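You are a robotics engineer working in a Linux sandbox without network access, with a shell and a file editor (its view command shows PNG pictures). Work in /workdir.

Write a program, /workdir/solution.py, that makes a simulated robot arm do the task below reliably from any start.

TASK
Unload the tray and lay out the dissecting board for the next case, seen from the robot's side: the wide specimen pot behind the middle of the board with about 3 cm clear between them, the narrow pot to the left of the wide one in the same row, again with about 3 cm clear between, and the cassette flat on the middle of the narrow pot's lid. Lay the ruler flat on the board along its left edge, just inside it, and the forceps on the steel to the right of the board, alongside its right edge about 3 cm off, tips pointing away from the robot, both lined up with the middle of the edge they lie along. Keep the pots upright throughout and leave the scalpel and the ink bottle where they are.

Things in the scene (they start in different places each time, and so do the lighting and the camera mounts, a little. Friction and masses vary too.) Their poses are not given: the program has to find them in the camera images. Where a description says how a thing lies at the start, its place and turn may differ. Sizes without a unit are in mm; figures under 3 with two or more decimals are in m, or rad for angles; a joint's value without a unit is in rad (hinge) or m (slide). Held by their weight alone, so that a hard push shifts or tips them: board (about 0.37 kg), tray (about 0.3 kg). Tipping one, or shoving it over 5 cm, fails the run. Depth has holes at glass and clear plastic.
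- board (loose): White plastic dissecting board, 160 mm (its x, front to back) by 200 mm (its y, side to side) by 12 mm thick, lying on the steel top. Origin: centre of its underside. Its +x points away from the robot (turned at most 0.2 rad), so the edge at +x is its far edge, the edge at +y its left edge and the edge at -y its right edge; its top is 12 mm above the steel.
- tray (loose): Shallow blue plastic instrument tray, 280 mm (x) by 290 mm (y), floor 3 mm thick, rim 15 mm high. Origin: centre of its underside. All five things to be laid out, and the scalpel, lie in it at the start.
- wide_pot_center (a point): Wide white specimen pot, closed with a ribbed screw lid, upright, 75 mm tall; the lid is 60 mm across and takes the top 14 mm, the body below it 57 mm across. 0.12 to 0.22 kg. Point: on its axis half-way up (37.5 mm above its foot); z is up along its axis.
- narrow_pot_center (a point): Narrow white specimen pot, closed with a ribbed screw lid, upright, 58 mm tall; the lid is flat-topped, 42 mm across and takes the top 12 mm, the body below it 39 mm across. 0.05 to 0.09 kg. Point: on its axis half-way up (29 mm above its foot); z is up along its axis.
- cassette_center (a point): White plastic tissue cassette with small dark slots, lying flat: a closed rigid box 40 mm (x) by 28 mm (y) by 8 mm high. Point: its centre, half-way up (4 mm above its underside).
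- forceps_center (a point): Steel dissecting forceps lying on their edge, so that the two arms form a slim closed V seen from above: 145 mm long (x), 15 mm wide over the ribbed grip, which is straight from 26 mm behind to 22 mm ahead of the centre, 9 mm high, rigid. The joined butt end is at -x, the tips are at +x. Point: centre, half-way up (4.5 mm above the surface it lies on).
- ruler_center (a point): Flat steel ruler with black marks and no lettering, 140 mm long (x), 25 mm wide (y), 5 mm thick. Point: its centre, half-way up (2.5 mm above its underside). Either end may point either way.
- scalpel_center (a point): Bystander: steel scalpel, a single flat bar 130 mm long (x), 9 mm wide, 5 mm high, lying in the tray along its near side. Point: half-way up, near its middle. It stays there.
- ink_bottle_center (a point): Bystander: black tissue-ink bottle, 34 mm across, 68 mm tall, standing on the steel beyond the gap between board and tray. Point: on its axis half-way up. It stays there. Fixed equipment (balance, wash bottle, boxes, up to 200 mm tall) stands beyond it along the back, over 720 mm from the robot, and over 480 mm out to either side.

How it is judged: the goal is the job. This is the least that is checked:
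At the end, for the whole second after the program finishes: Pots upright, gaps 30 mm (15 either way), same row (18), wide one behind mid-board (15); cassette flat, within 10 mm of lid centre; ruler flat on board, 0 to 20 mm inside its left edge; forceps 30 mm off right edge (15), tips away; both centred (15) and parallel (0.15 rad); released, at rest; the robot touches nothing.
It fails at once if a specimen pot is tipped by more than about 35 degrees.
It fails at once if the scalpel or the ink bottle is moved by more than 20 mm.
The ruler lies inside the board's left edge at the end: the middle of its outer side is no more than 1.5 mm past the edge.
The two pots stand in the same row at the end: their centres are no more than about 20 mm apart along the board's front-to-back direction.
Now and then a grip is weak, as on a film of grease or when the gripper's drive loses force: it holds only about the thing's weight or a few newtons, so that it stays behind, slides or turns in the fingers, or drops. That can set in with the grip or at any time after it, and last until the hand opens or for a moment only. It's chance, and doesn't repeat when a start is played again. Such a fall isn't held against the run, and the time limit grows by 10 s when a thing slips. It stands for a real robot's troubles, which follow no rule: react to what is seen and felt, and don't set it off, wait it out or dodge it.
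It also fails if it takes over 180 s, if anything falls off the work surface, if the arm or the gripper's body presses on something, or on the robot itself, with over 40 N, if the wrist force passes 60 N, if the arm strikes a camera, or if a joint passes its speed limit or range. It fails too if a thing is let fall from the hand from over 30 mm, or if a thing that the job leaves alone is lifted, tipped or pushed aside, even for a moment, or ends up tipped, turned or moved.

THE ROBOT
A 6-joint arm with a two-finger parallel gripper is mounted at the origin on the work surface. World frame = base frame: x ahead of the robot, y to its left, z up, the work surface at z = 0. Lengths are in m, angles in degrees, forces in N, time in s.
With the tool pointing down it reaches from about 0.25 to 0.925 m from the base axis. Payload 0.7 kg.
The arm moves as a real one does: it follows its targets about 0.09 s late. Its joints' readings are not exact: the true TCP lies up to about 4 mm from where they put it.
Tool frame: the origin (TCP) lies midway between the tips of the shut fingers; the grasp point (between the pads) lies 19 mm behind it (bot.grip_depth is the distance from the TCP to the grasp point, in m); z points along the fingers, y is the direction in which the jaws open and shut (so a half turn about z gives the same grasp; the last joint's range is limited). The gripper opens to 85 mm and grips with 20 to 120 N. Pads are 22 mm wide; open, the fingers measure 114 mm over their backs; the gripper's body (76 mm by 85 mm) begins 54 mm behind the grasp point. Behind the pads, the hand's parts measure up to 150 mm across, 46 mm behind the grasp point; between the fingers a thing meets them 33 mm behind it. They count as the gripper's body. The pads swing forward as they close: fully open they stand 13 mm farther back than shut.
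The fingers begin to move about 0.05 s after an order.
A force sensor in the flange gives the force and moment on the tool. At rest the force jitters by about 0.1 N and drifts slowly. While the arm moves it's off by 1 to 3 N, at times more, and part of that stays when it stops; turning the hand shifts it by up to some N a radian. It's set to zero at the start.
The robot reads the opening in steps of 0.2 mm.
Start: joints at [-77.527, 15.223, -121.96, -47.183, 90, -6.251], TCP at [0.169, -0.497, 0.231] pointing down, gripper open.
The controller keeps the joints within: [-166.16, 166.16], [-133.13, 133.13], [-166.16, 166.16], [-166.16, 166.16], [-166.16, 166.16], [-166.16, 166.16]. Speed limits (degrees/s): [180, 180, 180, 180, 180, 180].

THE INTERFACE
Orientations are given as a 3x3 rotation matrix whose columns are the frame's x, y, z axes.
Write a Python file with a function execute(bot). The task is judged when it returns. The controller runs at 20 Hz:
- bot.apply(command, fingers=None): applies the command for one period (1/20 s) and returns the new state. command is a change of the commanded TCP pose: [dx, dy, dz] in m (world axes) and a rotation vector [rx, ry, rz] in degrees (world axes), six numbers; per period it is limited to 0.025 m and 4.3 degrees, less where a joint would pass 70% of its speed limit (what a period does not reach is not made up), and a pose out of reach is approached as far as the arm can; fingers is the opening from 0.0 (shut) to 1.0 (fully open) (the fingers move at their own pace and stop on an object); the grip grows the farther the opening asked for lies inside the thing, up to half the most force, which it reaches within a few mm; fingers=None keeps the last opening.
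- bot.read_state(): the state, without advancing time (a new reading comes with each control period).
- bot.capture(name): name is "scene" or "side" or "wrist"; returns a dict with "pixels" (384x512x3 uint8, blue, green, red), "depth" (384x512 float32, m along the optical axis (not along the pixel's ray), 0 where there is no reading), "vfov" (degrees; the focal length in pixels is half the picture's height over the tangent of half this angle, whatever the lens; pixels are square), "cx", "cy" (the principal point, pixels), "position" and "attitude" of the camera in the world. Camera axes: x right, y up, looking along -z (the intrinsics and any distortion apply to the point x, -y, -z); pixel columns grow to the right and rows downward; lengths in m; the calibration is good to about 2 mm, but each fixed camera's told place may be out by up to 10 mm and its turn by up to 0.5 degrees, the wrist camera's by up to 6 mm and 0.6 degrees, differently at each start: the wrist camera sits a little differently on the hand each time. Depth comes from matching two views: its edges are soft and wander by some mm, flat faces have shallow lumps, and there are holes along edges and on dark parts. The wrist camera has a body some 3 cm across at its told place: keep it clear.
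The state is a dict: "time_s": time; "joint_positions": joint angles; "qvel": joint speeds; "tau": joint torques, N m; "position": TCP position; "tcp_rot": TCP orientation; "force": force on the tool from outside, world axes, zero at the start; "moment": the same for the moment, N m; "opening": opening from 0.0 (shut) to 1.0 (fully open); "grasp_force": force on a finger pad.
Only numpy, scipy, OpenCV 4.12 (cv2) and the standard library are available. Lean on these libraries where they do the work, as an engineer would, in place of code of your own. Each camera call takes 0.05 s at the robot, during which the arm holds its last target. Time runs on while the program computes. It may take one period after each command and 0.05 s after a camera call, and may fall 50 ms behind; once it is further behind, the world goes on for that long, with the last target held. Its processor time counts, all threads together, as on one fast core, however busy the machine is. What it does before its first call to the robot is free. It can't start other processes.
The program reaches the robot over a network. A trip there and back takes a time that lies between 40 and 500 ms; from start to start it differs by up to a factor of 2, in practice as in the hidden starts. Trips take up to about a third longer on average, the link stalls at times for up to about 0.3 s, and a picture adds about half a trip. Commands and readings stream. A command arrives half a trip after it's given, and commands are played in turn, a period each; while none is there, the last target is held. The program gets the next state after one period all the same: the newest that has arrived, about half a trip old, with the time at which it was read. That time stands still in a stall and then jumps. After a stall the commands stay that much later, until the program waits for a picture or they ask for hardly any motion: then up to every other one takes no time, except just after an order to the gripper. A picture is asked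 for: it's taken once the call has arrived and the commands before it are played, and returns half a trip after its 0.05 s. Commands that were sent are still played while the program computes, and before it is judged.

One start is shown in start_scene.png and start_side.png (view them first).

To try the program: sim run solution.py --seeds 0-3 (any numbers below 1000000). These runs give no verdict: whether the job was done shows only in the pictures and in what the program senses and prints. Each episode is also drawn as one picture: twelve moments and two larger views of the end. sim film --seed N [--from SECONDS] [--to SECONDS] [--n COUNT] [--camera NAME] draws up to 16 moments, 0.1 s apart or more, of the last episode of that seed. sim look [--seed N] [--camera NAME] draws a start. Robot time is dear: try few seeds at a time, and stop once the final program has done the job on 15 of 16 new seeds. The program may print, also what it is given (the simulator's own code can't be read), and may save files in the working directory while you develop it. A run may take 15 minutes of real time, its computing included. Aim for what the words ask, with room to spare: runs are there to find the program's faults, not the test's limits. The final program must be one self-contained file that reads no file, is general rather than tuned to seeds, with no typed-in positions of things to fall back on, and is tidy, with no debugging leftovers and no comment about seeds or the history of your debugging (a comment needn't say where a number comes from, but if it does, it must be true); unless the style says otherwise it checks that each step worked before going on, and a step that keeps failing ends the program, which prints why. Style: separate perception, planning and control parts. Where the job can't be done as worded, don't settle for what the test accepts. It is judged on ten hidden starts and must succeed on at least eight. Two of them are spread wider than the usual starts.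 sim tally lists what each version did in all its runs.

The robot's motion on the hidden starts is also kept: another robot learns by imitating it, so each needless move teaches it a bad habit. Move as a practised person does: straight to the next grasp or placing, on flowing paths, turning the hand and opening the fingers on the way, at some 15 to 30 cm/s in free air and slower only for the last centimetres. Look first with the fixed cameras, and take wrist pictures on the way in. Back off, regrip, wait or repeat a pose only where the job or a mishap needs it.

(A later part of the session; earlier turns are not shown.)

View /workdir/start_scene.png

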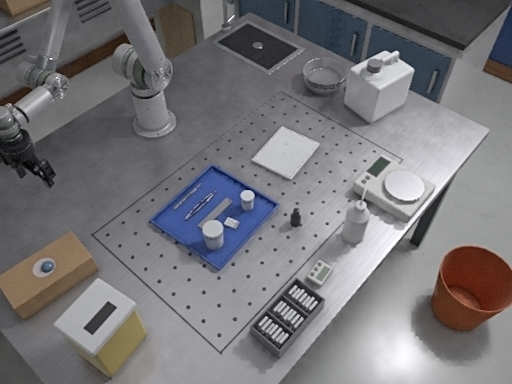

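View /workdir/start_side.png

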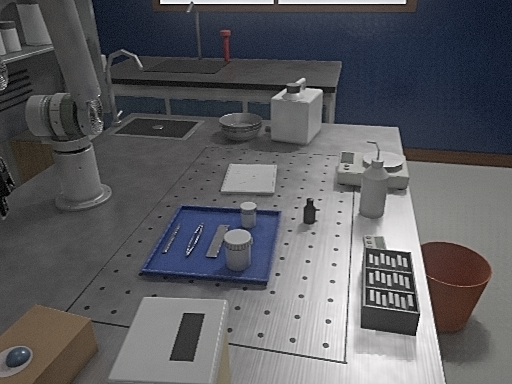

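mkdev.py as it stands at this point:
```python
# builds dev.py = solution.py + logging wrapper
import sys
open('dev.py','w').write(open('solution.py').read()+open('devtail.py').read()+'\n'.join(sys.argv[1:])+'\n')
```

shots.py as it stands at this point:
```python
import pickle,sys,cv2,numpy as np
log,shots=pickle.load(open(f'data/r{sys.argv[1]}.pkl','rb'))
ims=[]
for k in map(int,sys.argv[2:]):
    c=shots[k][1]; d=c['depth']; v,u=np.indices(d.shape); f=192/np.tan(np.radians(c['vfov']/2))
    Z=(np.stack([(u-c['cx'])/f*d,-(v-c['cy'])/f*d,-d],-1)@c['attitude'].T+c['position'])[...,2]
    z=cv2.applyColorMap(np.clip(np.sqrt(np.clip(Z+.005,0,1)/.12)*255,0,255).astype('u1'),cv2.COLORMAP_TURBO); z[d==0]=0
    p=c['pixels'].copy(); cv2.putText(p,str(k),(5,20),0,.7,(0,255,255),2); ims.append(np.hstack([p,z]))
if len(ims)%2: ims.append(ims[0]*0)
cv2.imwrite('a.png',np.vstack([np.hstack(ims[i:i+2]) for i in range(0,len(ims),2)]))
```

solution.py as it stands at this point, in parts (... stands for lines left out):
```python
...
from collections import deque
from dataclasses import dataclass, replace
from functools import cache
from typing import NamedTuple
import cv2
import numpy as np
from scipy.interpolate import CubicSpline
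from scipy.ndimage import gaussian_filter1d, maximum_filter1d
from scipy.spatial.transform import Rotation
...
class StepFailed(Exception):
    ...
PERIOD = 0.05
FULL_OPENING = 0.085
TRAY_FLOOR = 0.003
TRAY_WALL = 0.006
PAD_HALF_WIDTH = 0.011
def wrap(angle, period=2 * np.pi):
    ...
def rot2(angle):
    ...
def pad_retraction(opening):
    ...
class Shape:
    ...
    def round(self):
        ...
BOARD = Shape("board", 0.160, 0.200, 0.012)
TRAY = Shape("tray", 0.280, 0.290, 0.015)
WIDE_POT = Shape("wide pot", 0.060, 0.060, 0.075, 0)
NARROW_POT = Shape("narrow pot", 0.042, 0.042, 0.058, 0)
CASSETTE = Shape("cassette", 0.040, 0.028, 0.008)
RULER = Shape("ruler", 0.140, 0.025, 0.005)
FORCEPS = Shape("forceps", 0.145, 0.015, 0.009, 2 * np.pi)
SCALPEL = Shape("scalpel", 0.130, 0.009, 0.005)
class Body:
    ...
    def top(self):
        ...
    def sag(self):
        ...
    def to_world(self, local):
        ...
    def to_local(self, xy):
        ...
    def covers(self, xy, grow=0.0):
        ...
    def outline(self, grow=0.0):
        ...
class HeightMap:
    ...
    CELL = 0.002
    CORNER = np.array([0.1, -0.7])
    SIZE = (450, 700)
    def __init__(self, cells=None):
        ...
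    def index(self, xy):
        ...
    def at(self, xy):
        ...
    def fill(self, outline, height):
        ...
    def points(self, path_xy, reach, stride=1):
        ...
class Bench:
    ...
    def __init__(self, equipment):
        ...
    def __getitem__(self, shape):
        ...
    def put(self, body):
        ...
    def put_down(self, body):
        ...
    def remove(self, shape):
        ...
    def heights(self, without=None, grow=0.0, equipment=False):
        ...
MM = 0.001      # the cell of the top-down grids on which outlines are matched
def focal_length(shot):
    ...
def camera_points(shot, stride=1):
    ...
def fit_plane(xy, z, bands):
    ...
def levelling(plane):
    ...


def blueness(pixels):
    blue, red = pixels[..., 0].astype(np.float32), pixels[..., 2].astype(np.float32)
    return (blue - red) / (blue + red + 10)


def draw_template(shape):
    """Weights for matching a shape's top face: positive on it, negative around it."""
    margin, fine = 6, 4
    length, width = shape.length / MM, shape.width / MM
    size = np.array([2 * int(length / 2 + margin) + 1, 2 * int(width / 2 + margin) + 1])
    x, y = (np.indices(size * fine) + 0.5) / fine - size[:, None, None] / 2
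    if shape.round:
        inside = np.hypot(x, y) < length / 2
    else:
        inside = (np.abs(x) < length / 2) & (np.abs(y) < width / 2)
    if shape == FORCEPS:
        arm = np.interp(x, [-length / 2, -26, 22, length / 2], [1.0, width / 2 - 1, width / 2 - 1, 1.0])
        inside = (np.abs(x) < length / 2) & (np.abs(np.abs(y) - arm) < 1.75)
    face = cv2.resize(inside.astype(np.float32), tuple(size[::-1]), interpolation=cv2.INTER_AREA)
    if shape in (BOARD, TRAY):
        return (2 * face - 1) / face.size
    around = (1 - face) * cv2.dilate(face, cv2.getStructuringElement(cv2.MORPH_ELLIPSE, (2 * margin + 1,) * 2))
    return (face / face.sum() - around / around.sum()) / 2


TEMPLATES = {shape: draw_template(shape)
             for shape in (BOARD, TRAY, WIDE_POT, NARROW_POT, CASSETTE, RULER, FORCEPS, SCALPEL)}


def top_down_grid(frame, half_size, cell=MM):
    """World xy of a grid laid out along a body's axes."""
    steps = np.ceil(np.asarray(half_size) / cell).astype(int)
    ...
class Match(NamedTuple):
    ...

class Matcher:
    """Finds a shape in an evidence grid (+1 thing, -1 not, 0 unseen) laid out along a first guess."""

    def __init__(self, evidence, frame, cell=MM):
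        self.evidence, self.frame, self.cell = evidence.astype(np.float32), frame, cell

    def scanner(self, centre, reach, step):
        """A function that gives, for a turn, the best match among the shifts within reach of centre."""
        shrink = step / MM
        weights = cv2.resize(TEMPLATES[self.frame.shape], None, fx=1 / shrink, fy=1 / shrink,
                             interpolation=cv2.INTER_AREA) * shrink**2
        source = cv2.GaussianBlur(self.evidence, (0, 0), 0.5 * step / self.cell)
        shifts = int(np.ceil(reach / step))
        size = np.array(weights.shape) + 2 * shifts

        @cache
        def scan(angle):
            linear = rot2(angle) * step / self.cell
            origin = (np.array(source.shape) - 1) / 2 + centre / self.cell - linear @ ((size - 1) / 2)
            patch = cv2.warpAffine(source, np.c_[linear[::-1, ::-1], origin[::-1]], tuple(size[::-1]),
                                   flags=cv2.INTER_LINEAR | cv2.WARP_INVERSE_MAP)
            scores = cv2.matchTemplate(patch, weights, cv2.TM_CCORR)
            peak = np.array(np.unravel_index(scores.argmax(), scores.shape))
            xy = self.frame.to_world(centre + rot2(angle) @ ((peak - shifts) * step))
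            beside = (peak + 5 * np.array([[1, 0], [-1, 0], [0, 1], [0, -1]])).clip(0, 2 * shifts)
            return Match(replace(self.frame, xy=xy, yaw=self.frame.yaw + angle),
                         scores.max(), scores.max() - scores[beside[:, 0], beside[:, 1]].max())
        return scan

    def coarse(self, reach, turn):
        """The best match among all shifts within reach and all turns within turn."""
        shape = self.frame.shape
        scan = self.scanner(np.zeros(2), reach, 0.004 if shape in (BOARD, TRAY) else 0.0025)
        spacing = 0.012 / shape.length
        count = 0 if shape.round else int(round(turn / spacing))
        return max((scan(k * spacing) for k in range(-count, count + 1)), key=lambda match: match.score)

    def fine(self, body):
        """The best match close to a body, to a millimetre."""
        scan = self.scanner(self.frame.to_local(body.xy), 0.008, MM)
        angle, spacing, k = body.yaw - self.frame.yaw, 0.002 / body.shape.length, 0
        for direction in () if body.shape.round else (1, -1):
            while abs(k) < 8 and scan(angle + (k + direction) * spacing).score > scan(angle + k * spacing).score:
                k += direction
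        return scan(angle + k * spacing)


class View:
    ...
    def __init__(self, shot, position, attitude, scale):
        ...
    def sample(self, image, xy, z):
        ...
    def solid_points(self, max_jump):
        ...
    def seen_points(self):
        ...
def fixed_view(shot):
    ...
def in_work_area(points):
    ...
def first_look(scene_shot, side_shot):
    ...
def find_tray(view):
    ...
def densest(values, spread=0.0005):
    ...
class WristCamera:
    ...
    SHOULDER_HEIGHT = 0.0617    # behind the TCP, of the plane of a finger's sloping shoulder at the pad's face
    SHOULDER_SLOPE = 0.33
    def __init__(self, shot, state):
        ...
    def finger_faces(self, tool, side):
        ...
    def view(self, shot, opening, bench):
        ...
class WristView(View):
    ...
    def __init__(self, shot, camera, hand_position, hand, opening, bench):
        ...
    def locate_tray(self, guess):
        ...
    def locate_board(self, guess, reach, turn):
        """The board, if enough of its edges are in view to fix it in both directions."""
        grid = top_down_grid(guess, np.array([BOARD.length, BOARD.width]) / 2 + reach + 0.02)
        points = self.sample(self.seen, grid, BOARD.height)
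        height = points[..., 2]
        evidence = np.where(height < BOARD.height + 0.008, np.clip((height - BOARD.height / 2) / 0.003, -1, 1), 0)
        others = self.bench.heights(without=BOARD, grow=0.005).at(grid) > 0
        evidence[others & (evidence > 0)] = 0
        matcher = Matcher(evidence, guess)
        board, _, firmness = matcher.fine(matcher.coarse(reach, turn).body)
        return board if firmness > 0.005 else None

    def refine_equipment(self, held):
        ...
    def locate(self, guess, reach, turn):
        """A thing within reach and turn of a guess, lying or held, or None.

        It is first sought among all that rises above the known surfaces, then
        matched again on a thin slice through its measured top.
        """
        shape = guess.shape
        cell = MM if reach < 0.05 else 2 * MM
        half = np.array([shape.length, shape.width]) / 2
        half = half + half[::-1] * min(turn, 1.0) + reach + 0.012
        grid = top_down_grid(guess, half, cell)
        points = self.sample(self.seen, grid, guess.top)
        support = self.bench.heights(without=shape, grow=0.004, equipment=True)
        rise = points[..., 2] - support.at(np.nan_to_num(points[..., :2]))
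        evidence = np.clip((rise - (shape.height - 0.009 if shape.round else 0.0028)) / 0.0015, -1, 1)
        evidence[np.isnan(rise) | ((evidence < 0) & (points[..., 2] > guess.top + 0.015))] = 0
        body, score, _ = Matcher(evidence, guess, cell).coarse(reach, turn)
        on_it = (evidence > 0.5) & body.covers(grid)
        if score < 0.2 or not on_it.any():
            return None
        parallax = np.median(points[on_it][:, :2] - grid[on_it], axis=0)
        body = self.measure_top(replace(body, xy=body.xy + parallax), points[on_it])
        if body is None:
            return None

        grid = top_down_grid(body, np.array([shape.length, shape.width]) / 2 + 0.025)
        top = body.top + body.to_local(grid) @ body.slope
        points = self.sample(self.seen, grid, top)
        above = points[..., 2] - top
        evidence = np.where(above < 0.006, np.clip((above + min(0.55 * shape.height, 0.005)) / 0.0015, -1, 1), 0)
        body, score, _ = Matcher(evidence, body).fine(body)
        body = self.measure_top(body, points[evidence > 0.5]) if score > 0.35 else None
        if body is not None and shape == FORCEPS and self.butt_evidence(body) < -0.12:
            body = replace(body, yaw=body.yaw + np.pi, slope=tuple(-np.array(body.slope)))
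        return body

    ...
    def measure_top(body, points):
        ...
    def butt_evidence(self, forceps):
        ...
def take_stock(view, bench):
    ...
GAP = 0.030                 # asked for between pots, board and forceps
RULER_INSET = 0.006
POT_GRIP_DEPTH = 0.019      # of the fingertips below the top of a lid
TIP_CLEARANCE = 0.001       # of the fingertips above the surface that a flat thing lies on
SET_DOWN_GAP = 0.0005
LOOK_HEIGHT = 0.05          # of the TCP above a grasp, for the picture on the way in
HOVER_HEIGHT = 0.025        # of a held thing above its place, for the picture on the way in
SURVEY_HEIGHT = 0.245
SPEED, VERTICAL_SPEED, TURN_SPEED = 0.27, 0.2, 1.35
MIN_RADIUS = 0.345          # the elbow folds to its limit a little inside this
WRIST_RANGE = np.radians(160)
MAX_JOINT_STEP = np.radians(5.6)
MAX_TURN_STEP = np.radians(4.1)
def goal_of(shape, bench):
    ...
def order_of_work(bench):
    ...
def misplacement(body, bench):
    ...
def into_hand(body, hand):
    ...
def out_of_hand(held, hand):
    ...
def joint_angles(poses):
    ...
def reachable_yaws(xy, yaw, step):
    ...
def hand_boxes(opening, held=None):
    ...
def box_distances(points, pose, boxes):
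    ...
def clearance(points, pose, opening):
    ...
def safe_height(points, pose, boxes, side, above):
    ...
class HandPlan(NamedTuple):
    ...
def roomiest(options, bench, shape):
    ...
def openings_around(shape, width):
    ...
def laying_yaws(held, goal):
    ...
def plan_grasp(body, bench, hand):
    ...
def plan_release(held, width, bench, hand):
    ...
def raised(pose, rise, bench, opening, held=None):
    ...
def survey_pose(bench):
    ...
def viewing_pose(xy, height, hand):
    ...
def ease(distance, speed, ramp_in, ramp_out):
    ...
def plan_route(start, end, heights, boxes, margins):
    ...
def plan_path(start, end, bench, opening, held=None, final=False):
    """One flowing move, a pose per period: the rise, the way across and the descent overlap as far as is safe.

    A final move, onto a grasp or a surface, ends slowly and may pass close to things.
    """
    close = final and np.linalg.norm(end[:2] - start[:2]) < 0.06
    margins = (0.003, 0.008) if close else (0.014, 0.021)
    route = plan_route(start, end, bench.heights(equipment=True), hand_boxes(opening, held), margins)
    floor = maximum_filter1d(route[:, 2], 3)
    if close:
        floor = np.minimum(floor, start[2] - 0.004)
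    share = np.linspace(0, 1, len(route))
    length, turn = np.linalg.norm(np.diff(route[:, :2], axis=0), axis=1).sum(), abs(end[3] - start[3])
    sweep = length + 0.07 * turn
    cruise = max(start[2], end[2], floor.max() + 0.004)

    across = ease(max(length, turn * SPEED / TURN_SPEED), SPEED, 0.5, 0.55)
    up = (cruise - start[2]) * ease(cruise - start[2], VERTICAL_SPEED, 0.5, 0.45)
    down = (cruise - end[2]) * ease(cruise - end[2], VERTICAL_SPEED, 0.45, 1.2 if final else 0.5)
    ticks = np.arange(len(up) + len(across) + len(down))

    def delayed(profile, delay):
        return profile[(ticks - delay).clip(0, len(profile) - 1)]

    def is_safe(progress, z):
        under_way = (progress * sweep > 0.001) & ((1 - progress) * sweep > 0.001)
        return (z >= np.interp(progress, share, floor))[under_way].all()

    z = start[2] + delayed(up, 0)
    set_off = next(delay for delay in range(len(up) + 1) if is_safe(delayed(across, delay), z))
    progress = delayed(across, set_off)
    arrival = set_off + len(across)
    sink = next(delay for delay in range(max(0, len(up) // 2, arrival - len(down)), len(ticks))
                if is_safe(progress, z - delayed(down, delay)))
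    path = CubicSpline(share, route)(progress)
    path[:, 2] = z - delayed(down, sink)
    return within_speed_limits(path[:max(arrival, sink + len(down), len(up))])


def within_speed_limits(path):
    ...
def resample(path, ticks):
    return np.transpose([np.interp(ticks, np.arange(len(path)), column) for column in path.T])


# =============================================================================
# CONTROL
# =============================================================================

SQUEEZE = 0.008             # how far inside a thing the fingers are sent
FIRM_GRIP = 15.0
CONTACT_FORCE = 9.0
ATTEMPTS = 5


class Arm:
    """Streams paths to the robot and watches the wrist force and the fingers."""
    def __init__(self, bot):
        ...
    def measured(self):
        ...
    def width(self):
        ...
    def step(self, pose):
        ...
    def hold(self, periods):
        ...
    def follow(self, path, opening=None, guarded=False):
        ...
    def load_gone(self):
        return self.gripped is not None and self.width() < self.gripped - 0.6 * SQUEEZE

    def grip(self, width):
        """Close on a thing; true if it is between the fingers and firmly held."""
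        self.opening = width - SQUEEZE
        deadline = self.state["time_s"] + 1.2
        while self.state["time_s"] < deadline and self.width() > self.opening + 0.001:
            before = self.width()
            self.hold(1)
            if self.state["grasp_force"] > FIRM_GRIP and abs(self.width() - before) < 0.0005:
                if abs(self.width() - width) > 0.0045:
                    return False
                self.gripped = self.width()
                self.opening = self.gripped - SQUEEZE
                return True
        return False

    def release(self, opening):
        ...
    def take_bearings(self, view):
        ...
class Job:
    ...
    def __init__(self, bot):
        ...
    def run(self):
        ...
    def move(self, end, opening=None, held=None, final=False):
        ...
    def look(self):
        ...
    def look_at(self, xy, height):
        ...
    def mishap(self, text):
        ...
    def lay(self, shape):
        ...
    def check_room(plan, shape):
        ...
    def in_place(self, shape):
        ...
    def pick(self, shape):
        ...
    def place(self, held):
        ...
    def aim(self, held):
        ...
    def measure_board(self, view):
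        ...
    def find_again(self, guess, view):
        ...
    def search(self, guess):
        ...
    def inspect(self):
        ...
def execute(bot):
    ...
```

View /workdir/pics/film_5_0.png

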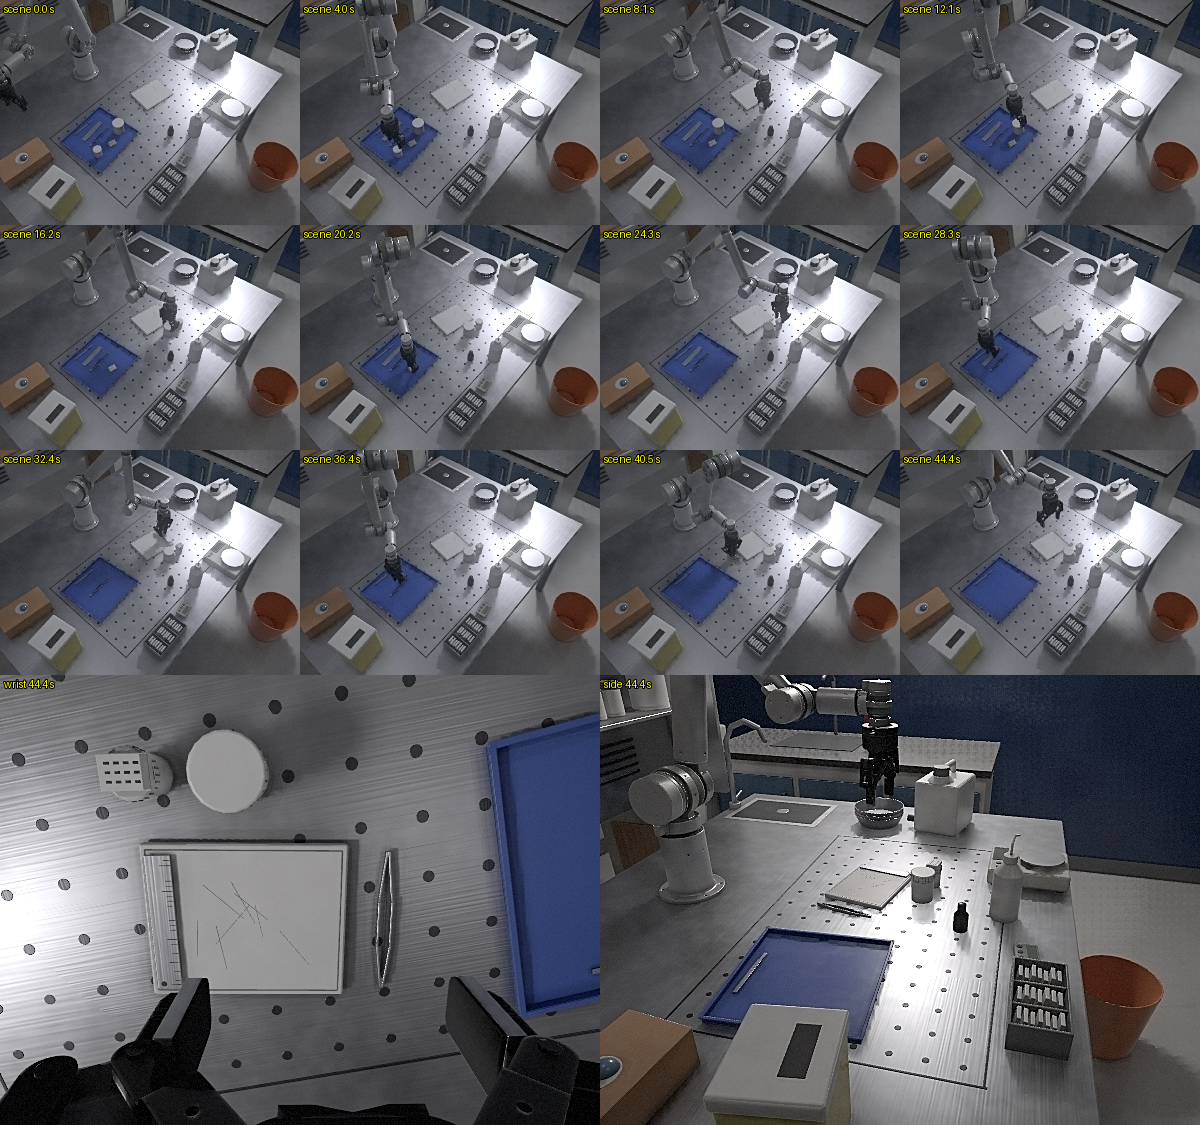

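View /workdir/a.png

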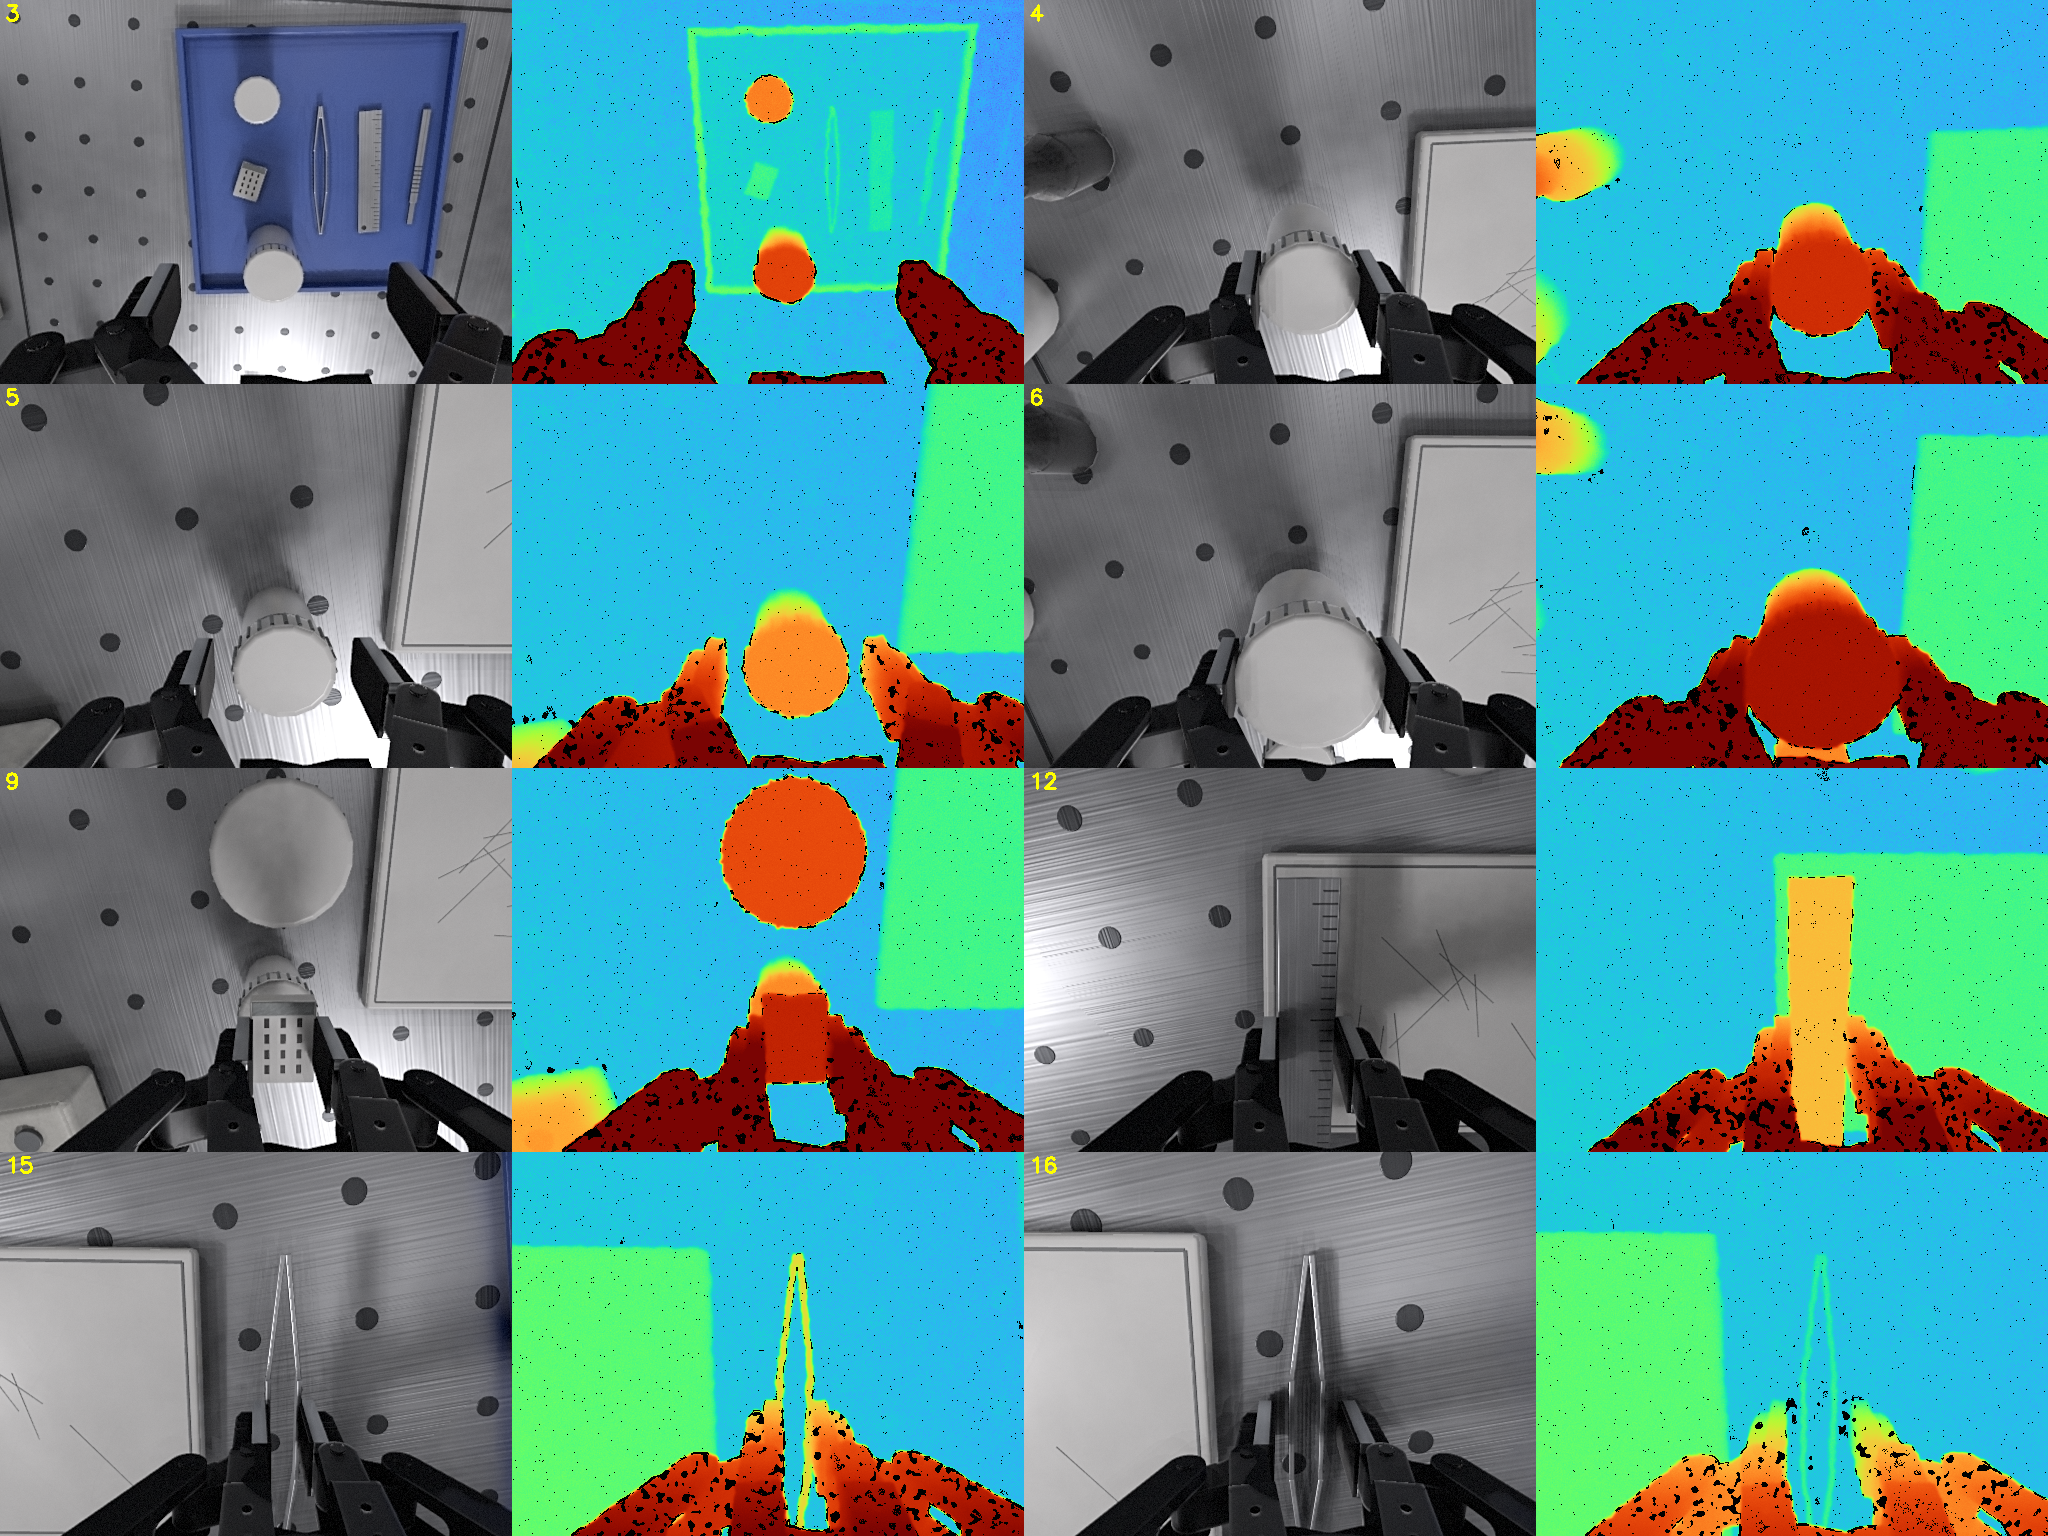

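```bash
cd /workdir; python3 - <<'E'
s=open('solution.py').read()
def rep(a,b):
    global s
    assert s.count(a)==1,(s.count(a),a); s=s.replace(a,b)
rep('''        evidence = np.where(above < 0.006, np.clip((above + min(0.55 * shape.height, 0.005)) / 0.0015, -1, 1), 0)
        body, score, _ = Matcher(evidence, body).fine(body)
        body = self.measure_top(body, points[evidence > 0.5]) if score > 0.35 else None
        if body is not None and shape == FORCEPS and self.butt_evidence(body) < -0.12:''','''        depth = 0.005 if shape.round else np.clip(0.5 * (body.top - support.at(body.xy)), 0.0025, 0.012)
        evidence = np.where(above < 0.008, np.clip((above + depth) / 0.0015, -1, 1), 0)
        body, score, _ = Matcher(evidence, body).fine(body)
        body = self.measure_top(body, points[evidence > 0.5]) if score > 0.3 else None
        if body is not None and shape == FORCEPS and self.butt_evidence(body) < -0.25:''')
rep('''                if abs(self.width() - width) > 0.0045:
                    return False
                self.gripped = self.width()
                self.opening = self.gripped - SQUEEZE
                return True''','''                if abs(self.width() + PAD_GIVE - width) > 0.005:
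                    return False
                self.gripped = self.width() + PAD_GIVE
                self.opening = self.gripped - SQUEEZE
                self.pose[2] = self.measured()[2]       # the arm comes to rest a little above its target
                return True''')
rep("self.width() < self.gripped - 0.6 * SQUEEZE","self.width() < self.opening + 0.002")
rep('''SQUEEZE = 0.008             # how far inside a thing the fingers are sent
''','''SQUEEZE = 0.010             # how far inside a thing the fingers are sent
PAD_GIVE = 0.0025           # how much narrower a thing reads when it is gripped
''')
rep("1.2 if final else 0.5","1.0 if final else 0.5")
open('solution.py','w').write(s)
E
cat > replay.py <<'E'
# feeds logged pictures back through the current program
import pickle,sys,numpy as np,builtins,os
os.system('python3 mkdev.py'); import dev
log,shots=pickle.load(open(f'data/r{sys.argv[1]}.pkl','rb'))
class B:
    k=0
    def __init__(s): s.st=dict(shots[0][2]); s.w=.085
    def read_state(s): return s.st
    def capture(s,n): s.k+=1; return shots[s.k-1][1]
    def apply(s,c,f):
        st=dict(s.st); st['position']=st['position']+c[:3]; st['time_s']+=.05
        st['tcp_rot']=dev.Rotation.from_euler('z',c[5],degrees=True).as_matrix()@st['tcp_rot']
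        st['joint_positions']=np.degrees(dev.joint_angles([*st['position'],0]))
        a=sys._getframe(2).f_locals['self']; caller=sys._getframe(4).f_code.co_name
        g=a.gripped or caller=='grip'
        st['opening']=f+(.0075/.085 if g else 0); st['grasp_force']=60*bool(g); s.st=st; return st
om=dev.Matcher.fine
def fine(s,b):
    m=om(s,b); print(b.shape.name[:3],'%.2f/%.3f'%m[1:],end=' | '); return m
dev.Matcher.fine=fine
dev.open=lambda f,m: builtins.open('/tmp/replay'+f[-4:],m)
dev.execute(B()); print(''.join(l for l in open('/tmp/replay.txt') if 'locate' in l or 'board' in l))
E
python3 replay.py 433_-277
```

```text
tra 0.69/0.004 | wid 0.82/0.155 | nar 0.81/0.171 | rul 0.84/0.062 | cas 0.87/0.189 | sca 0.73/0.028 | for 0.63/0.043 | nar 0.65/0.155 | boa 0.25/0.006 | nar 0.87/0.254 | wid 0.69/0.168 | boa 0.39/0.010 | wid 0.88/0.270 | cas 0.90/0.195 | cas 0.60/0.112 | cas 0.84/0.207 | rul 0.92/0.071 | rul 0.61/0.004 | boa 0.37/0.008 | rul 0.74/0.005 | for 0.62/0.053 | for 0.36/0.023 | boa 0.37/0.011 | for 0.46/0.033 | boa 0.76/0.030 | wid 0.84/0.141 | cas 0.83/0.189 | rul 0.81/0.035 | for 0.69/0.049 | OK
narrow pot [ 2.  -0.7]  z0; wide pot [1.  0.4]  z0; cassette [-0.5  0.5] -90.0 z-0; ruler [ 0.4 -1.4] 0.0 z0; forceps [-1.3 -1.9] 0.0 z0; 433_-277
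2.15 #3 locate wide pot (475.9,-182.6) yaw 94.7 z 2.4 sag 0.0 d=[42.3 95.2] dz=-0.6 dyaw=0.0 herr=0.56 
2.15 #3 locate narrow pot (499.7,-349.1) yaw 94.7 z 2.7 sag 0.0 d=[ 66.1 -71.3] dz=-0.3 dyaw=0.0 herr=0.56 
2.15 #3 locate ruler (370.2,-277.0) yaw 97.2 z 3.0 sag 0.0 d=[-63.5   0.8] dz=-0.0 dyaw=2.5 herr=0.56 
2.15 #3 locate cassette (504.1,-260.0) yaw 74.7 z 2.9 sag 0.0 d=[70.5 17.8] dz=-0.1 dyaw=-20.1 herr=0.56 
2.15 #3 locate scalpel (317.6,-285.5) yaw 92.1 z 2.7 sag 0.0 d=[-6.5  1.4] dz=-0.3 dyaw=-2.6 herr=0.56 
2.15 #3 locate forceps (425.2,-275.3) yaw 96.3 z 0.9 sag 0.0 d=[-8.4  2.5] dz=-2.1 dyaw=1.6 herr=0.56 butt 0.55
6.45 #4 locate narrow pot (574.1,53.1) yaw 78.3 z 27.6 sag 0.0 d=[-0.2 -0.2] dz=-2.1 dyaw=0.0 herr=0.23 
6.45 #4 board board (438.3,127.7) yaw -10.0 z 0.0 sag 0.0
8.15 #5 locate narrow pot (591.3,183.2) yaw 81.2 z -0.3 sag 0.0 d=[1.  0.1] dz=-0.3 dyaw=0.0 herr=0.04 
13.05 #6 locate wide pot (574.8,102.7) yaw 94.7 z 24.9 sag 0.0 d=[0.  0.9] dz=-1.4 dyaw=0.0 herr=0.21 
13.05 #6 board board (438.5,128.7) yaw -10.0 z 0.0 sag 0.0
14.00 #7 locate wide pot (577.4,104.7) yaw 94.7 z -0.5 sag 0.0 d=[1.  0.4] dz=-0.5 dyaw=0.0 herr=0.17 
16.25 #8 locate cassette (504.1,-260.0) yaw 74.7 z 3.0 sag 0.0 d=[0. 0.] dz=0.0 dyaw=0.0 herr=0.16 
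19.85 #9 locate cassette (590.2,180.5) yaw 79.9 z 82.8 sag 0.0 d=[-0.3 -0.9] dz=-1.0 dyaw=0.0 herr=0.12 
20.85 #10 locate cassette (591.8,183.3) yaw 80.0 z 57.7 sag 0.0 d=[0.5 0.1] dz=-0.3 dyaw=0.0 herr=0.09 
23.60 #11 locate ruler (370.0,-275.5) yaw 97.2 z 3.1 sag 0.0 d=[-0.2  1.5] dz=0.1 dyaw=0.0 herr=0.56 
27.30 #12 locate ruler (452.8,207.7) yaw 169.8 z 39.7 sag 0.0 d=[ 0.3 -0.1] dz=-0.5 dyaw=0.0 herr=0.46 
27.30 #12 board board (437.5,128.9) yaw -10.0 z 0.0 sag 0.0
28.30 #13 locate ruler (452.2,209.1) yaw 170.0 z 11.9 sag 0.0 d=[ 0.5 -0.1] dz=-0.1 dyaw=0.0 herr=0.44 
30.95 #14 locate forceps (426.0,-272.5) yaw 96.3 z 2.3 sag 0.0 d=[0.8 2.8] dz=-0.7 dyaw=0.0 herr=0.36 butt 0.83
34.20 #15 locate forceps (416.5,-6.9) yaw -9.7 z 27.8 sag 0.0 d=[-0.3  0.5] dz=-1.0 dyaw=0.0 herr=0.86 butt 0.00
34.20 #15 board board (435.4,128.2) yaw -10.0 z 0.0 sag 0.0
35.20 #16 locate forceps (410.7,-7.2) yaw -10.0 z -0.4 sag 0.0 d=[-0.7  0. ] dz=-0.4 dyaw=0.0 herr=0.92 butt 0.00
36.90 #17 board board (437.5,128.9) yaw -10.0 z 0.0 sag 0.0
36.90 #17 locate wide pot (576.4,104.8) yaw 94.7 z -0.5 sag 0.0 d=[-1.  0.] dz=-0.5 dyaw=0.0 herr=0.54 
36.90 #17 locate cassette (590.8,183.8) yaw 80.0 z 57.7 sag 0.0 d=[-0.9  0.4] dz=-0.3 dyaw=0.0 herr=0.54 
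36.90 #17 locate ruler (451.8,207.7) yaw 170.0 z 12.0 sag 0.0 d=[-0.3 -1.3] dz=0.0 dyaw=0.0 herr=0.54 
36.90 #17 locate forceps (411.9,-8.2) yaw -10.0 z -2.0 sag 0.0 d=[ 1.2 -1. ] dz=-2.0 dyaw=0.0 herr=0.54 butt 0.21
```

```bash
cd /workdir; python3 - <<'E'
s=open('solution.py').read()
def rep(a,b):
    global s
    assert s.count(a)==1,(s.count(a),a); s=s.replace(a,b)
rep('''def draw_template(shape):
    """Weights for matching a shape's top face: positive on it, negative around it."""''','''def draw_templates(shape):
    """Weights for matching a shape's top face, positive on it and negative around it.

    The first set tells shapes apart; the second gives less weight to the
    surround, so that a partly hidden thing is placed without bias.
    """''')
rep('''    if shape in (BOARD, TRAY):
        return (2 * face - 1) / face.size
''','')
rep('''    return (face / face.sum() - around / around.sum()) / 2
''','''    placing = (face - 0.3 * around) / (face + 0.3 * around).sum()
    return placing if shape in (BOARD, TRAY) else (face / face.sum() - around / around.sum()) / 2, placing
''')
rep("{shape: draw_template(shape)","{shape: draw_templates(shape)")
rep("def scanner(self, centre, reach, step):","def scanner(self, template, centre, reach, step):")
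rep('''cv2.resize(TEMPLATES[self.frame.shape], None, fx=1 / shrink, fy=1 / shrink,
                             interpolation=cv2.INTER_AREA) * shrink**2''','''cv2.resize(template, None, fx=1 / shrink, fy=1 / shrink, interpolation=cv2.INTER_AREA) * shrink**2''')
rep("self.scanner(np.zeros(2), reach,","self.scanner(TEMPLATES[shape][0], np.zeros(2), reach,")
rep("self.scanner(self.frame.to_local","self.scanner(TEMPLATES[body.shape][1], self.frame.to_local")
rep("firmness > 0.005","firmness > 0.004")
open('solution.py','w').write(s)
E
python3 replay.py 433_-277 | head -3; sim run dev.py --seeds 1-4
```

```text
tra 0.73/0.002 | wid 0.88/0.112 | nar 0.75/0.147 | rul 0.87/0.048 | cas 0.86/0.190 | sca 0.71/0.032 | for 0.62/0.049 | nar 0.84/0.130 | boa 0.26/0.007 | nar 0.91/0.236 | wid 0.87/0.112 | boa 0.40/0.009 | wid 0.92/0.174 | cas 0.91/0.194 | cas 0.73/0.114 | cas 0.87/0.208 | rul 0.92/0.055 | rul 0.70/0.025 | boa 0.37/0.012 | rul 0.79/0.022 | for 0.60/0.053 | for 0.34/0.027 | boa 0.38/0.012 | for 0.43/0.027 | boa 0.75/0.023 | wid 0.82/0.117 | cas 0.84/0.179 | rul 0.86/0.038 | for 0.69/0.050 | OK
narrow pot [0.9 1.2]  z0; wide pot [1.2 2.5]  z0; cassette [-0.5  0.5] -90.0 z-0; ruler [-1.1 -1.4] 0.8 z0; forceps [-0.4 -1.9] 0.8 z0; 433_-277
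2.15 #3 locate wide pot (475.9,-182.8) yaw 94.7 z 2.4 sag 0.0 d=[42.3 95.2] dz=-0.6 dyaw=0.0 herr=0.56 
seed 1: ran (48.6 s, 0.29 s of it while the program computed)
  peaks (forces smoothed over 0.04 s; joint_speed as a share of its limit): {'wrist_N': 8.52, 'joint_speed': 0.25}
  printed:
    OK
    wide pot [ 0.  -1.8]  z0; narrow pot [-0.2  1.8]  z0; cassette [ 1.  -4.1] 0.0 z-0; ruler [-0.1 -1.4] 0.0 z0; forceps [-2.9  0.1] 0.0 z0; 440_326
seed 2: ran (47.06 s, 0.34 s of it while the program computed)
  peaks (forces smoothed over 0.04 s; joint_speed as a share of its limit): {'wrist_N': 11.32, 'joint_speed': 0.52}
  printed:
    OK
    narrow pot [-1.1  3. ]  z0; wide pot [-0.2  4.3]  z0; cassette [ 0.5 -0.4] 0.7 z-0; ruler [-2.2 -0.4] 0.7 z0; forceps [-0.9 -0.9] 0.0 z0; 521_-233
seed 3: ran (54.28 s, 0.28 s of it while the program computed)
  peaks (forces smoothed over 0.04 s; joint_speed as a share of its limit): {'wrist_N': 10.09, 'joint_speed': 0.44}
  printed:
    33.5 s: the ruler slipped from the fingers
    45.3 s: the forceps slipped from the fingers
    Stopped there is no room for the fingers around the forceps
    wide pot [3.  0.5]  z0; narrow pot [2.8 2.4]  z0; cassette [ 0.  -0.7] 0.7 z-0; ruler [-0.6  1. ] 0.7 z0; 381_291
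seed 4: stopped at 7.81 s: the program stopped with an error, or used up its computing time (7.81 s, 0.15 s of it while the program computed)
  peaks (forces smoothed over 0.04 s; joint_speed as a share of its limit): {'wrist_N': 6.09, 'joint_speed': 0.23}
  printed:
    Traceback (most recent call last):
      File "/workdir/dev.py", line 1217, in execute
        g=goal_of(sh,B); b=B[sh]; print(f"{sh.name} {np.round(g.to_local(b.xy)*1000,1)} {'' if sh.round else round(np.degrees(wrap(b.yaw-g.yaw,sh.symmetry)),1)} z{(b.z-g.z)*1000:.0f}",end='; ')
      File "/workdir/dev.py", line 614, in goal_of
        return Body(shape, bench[NARROW_POT].xy, board.yaw, NARROW_POT.height)
                           ~~~~~^^^^^^^^^^^^
      File "/workdir/dev.py", line 154, in __getitem__
        return self.bodies[shape]
               ~~~~~~~~~~~^^^^^^^
    KeyError: Shape(name='narrow pot', length=0.042, width=0.042, height=0.058, symmetry=0)
    Stopped there is no room for the fingers around the narrow pot
    wide pot [ -28.8 -363.5]  z3; 
seed 1 drawn, picture: /workdir/pics/film_9_1.png
seed 2 drawn, picture: /workdir/pics/film_9_2.png
seed 3 drawn, picture: /workdir/pics/film_9_3.png
seed 4 drawn, picture: /workdir/pics/film_9_4.png
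4 run
```

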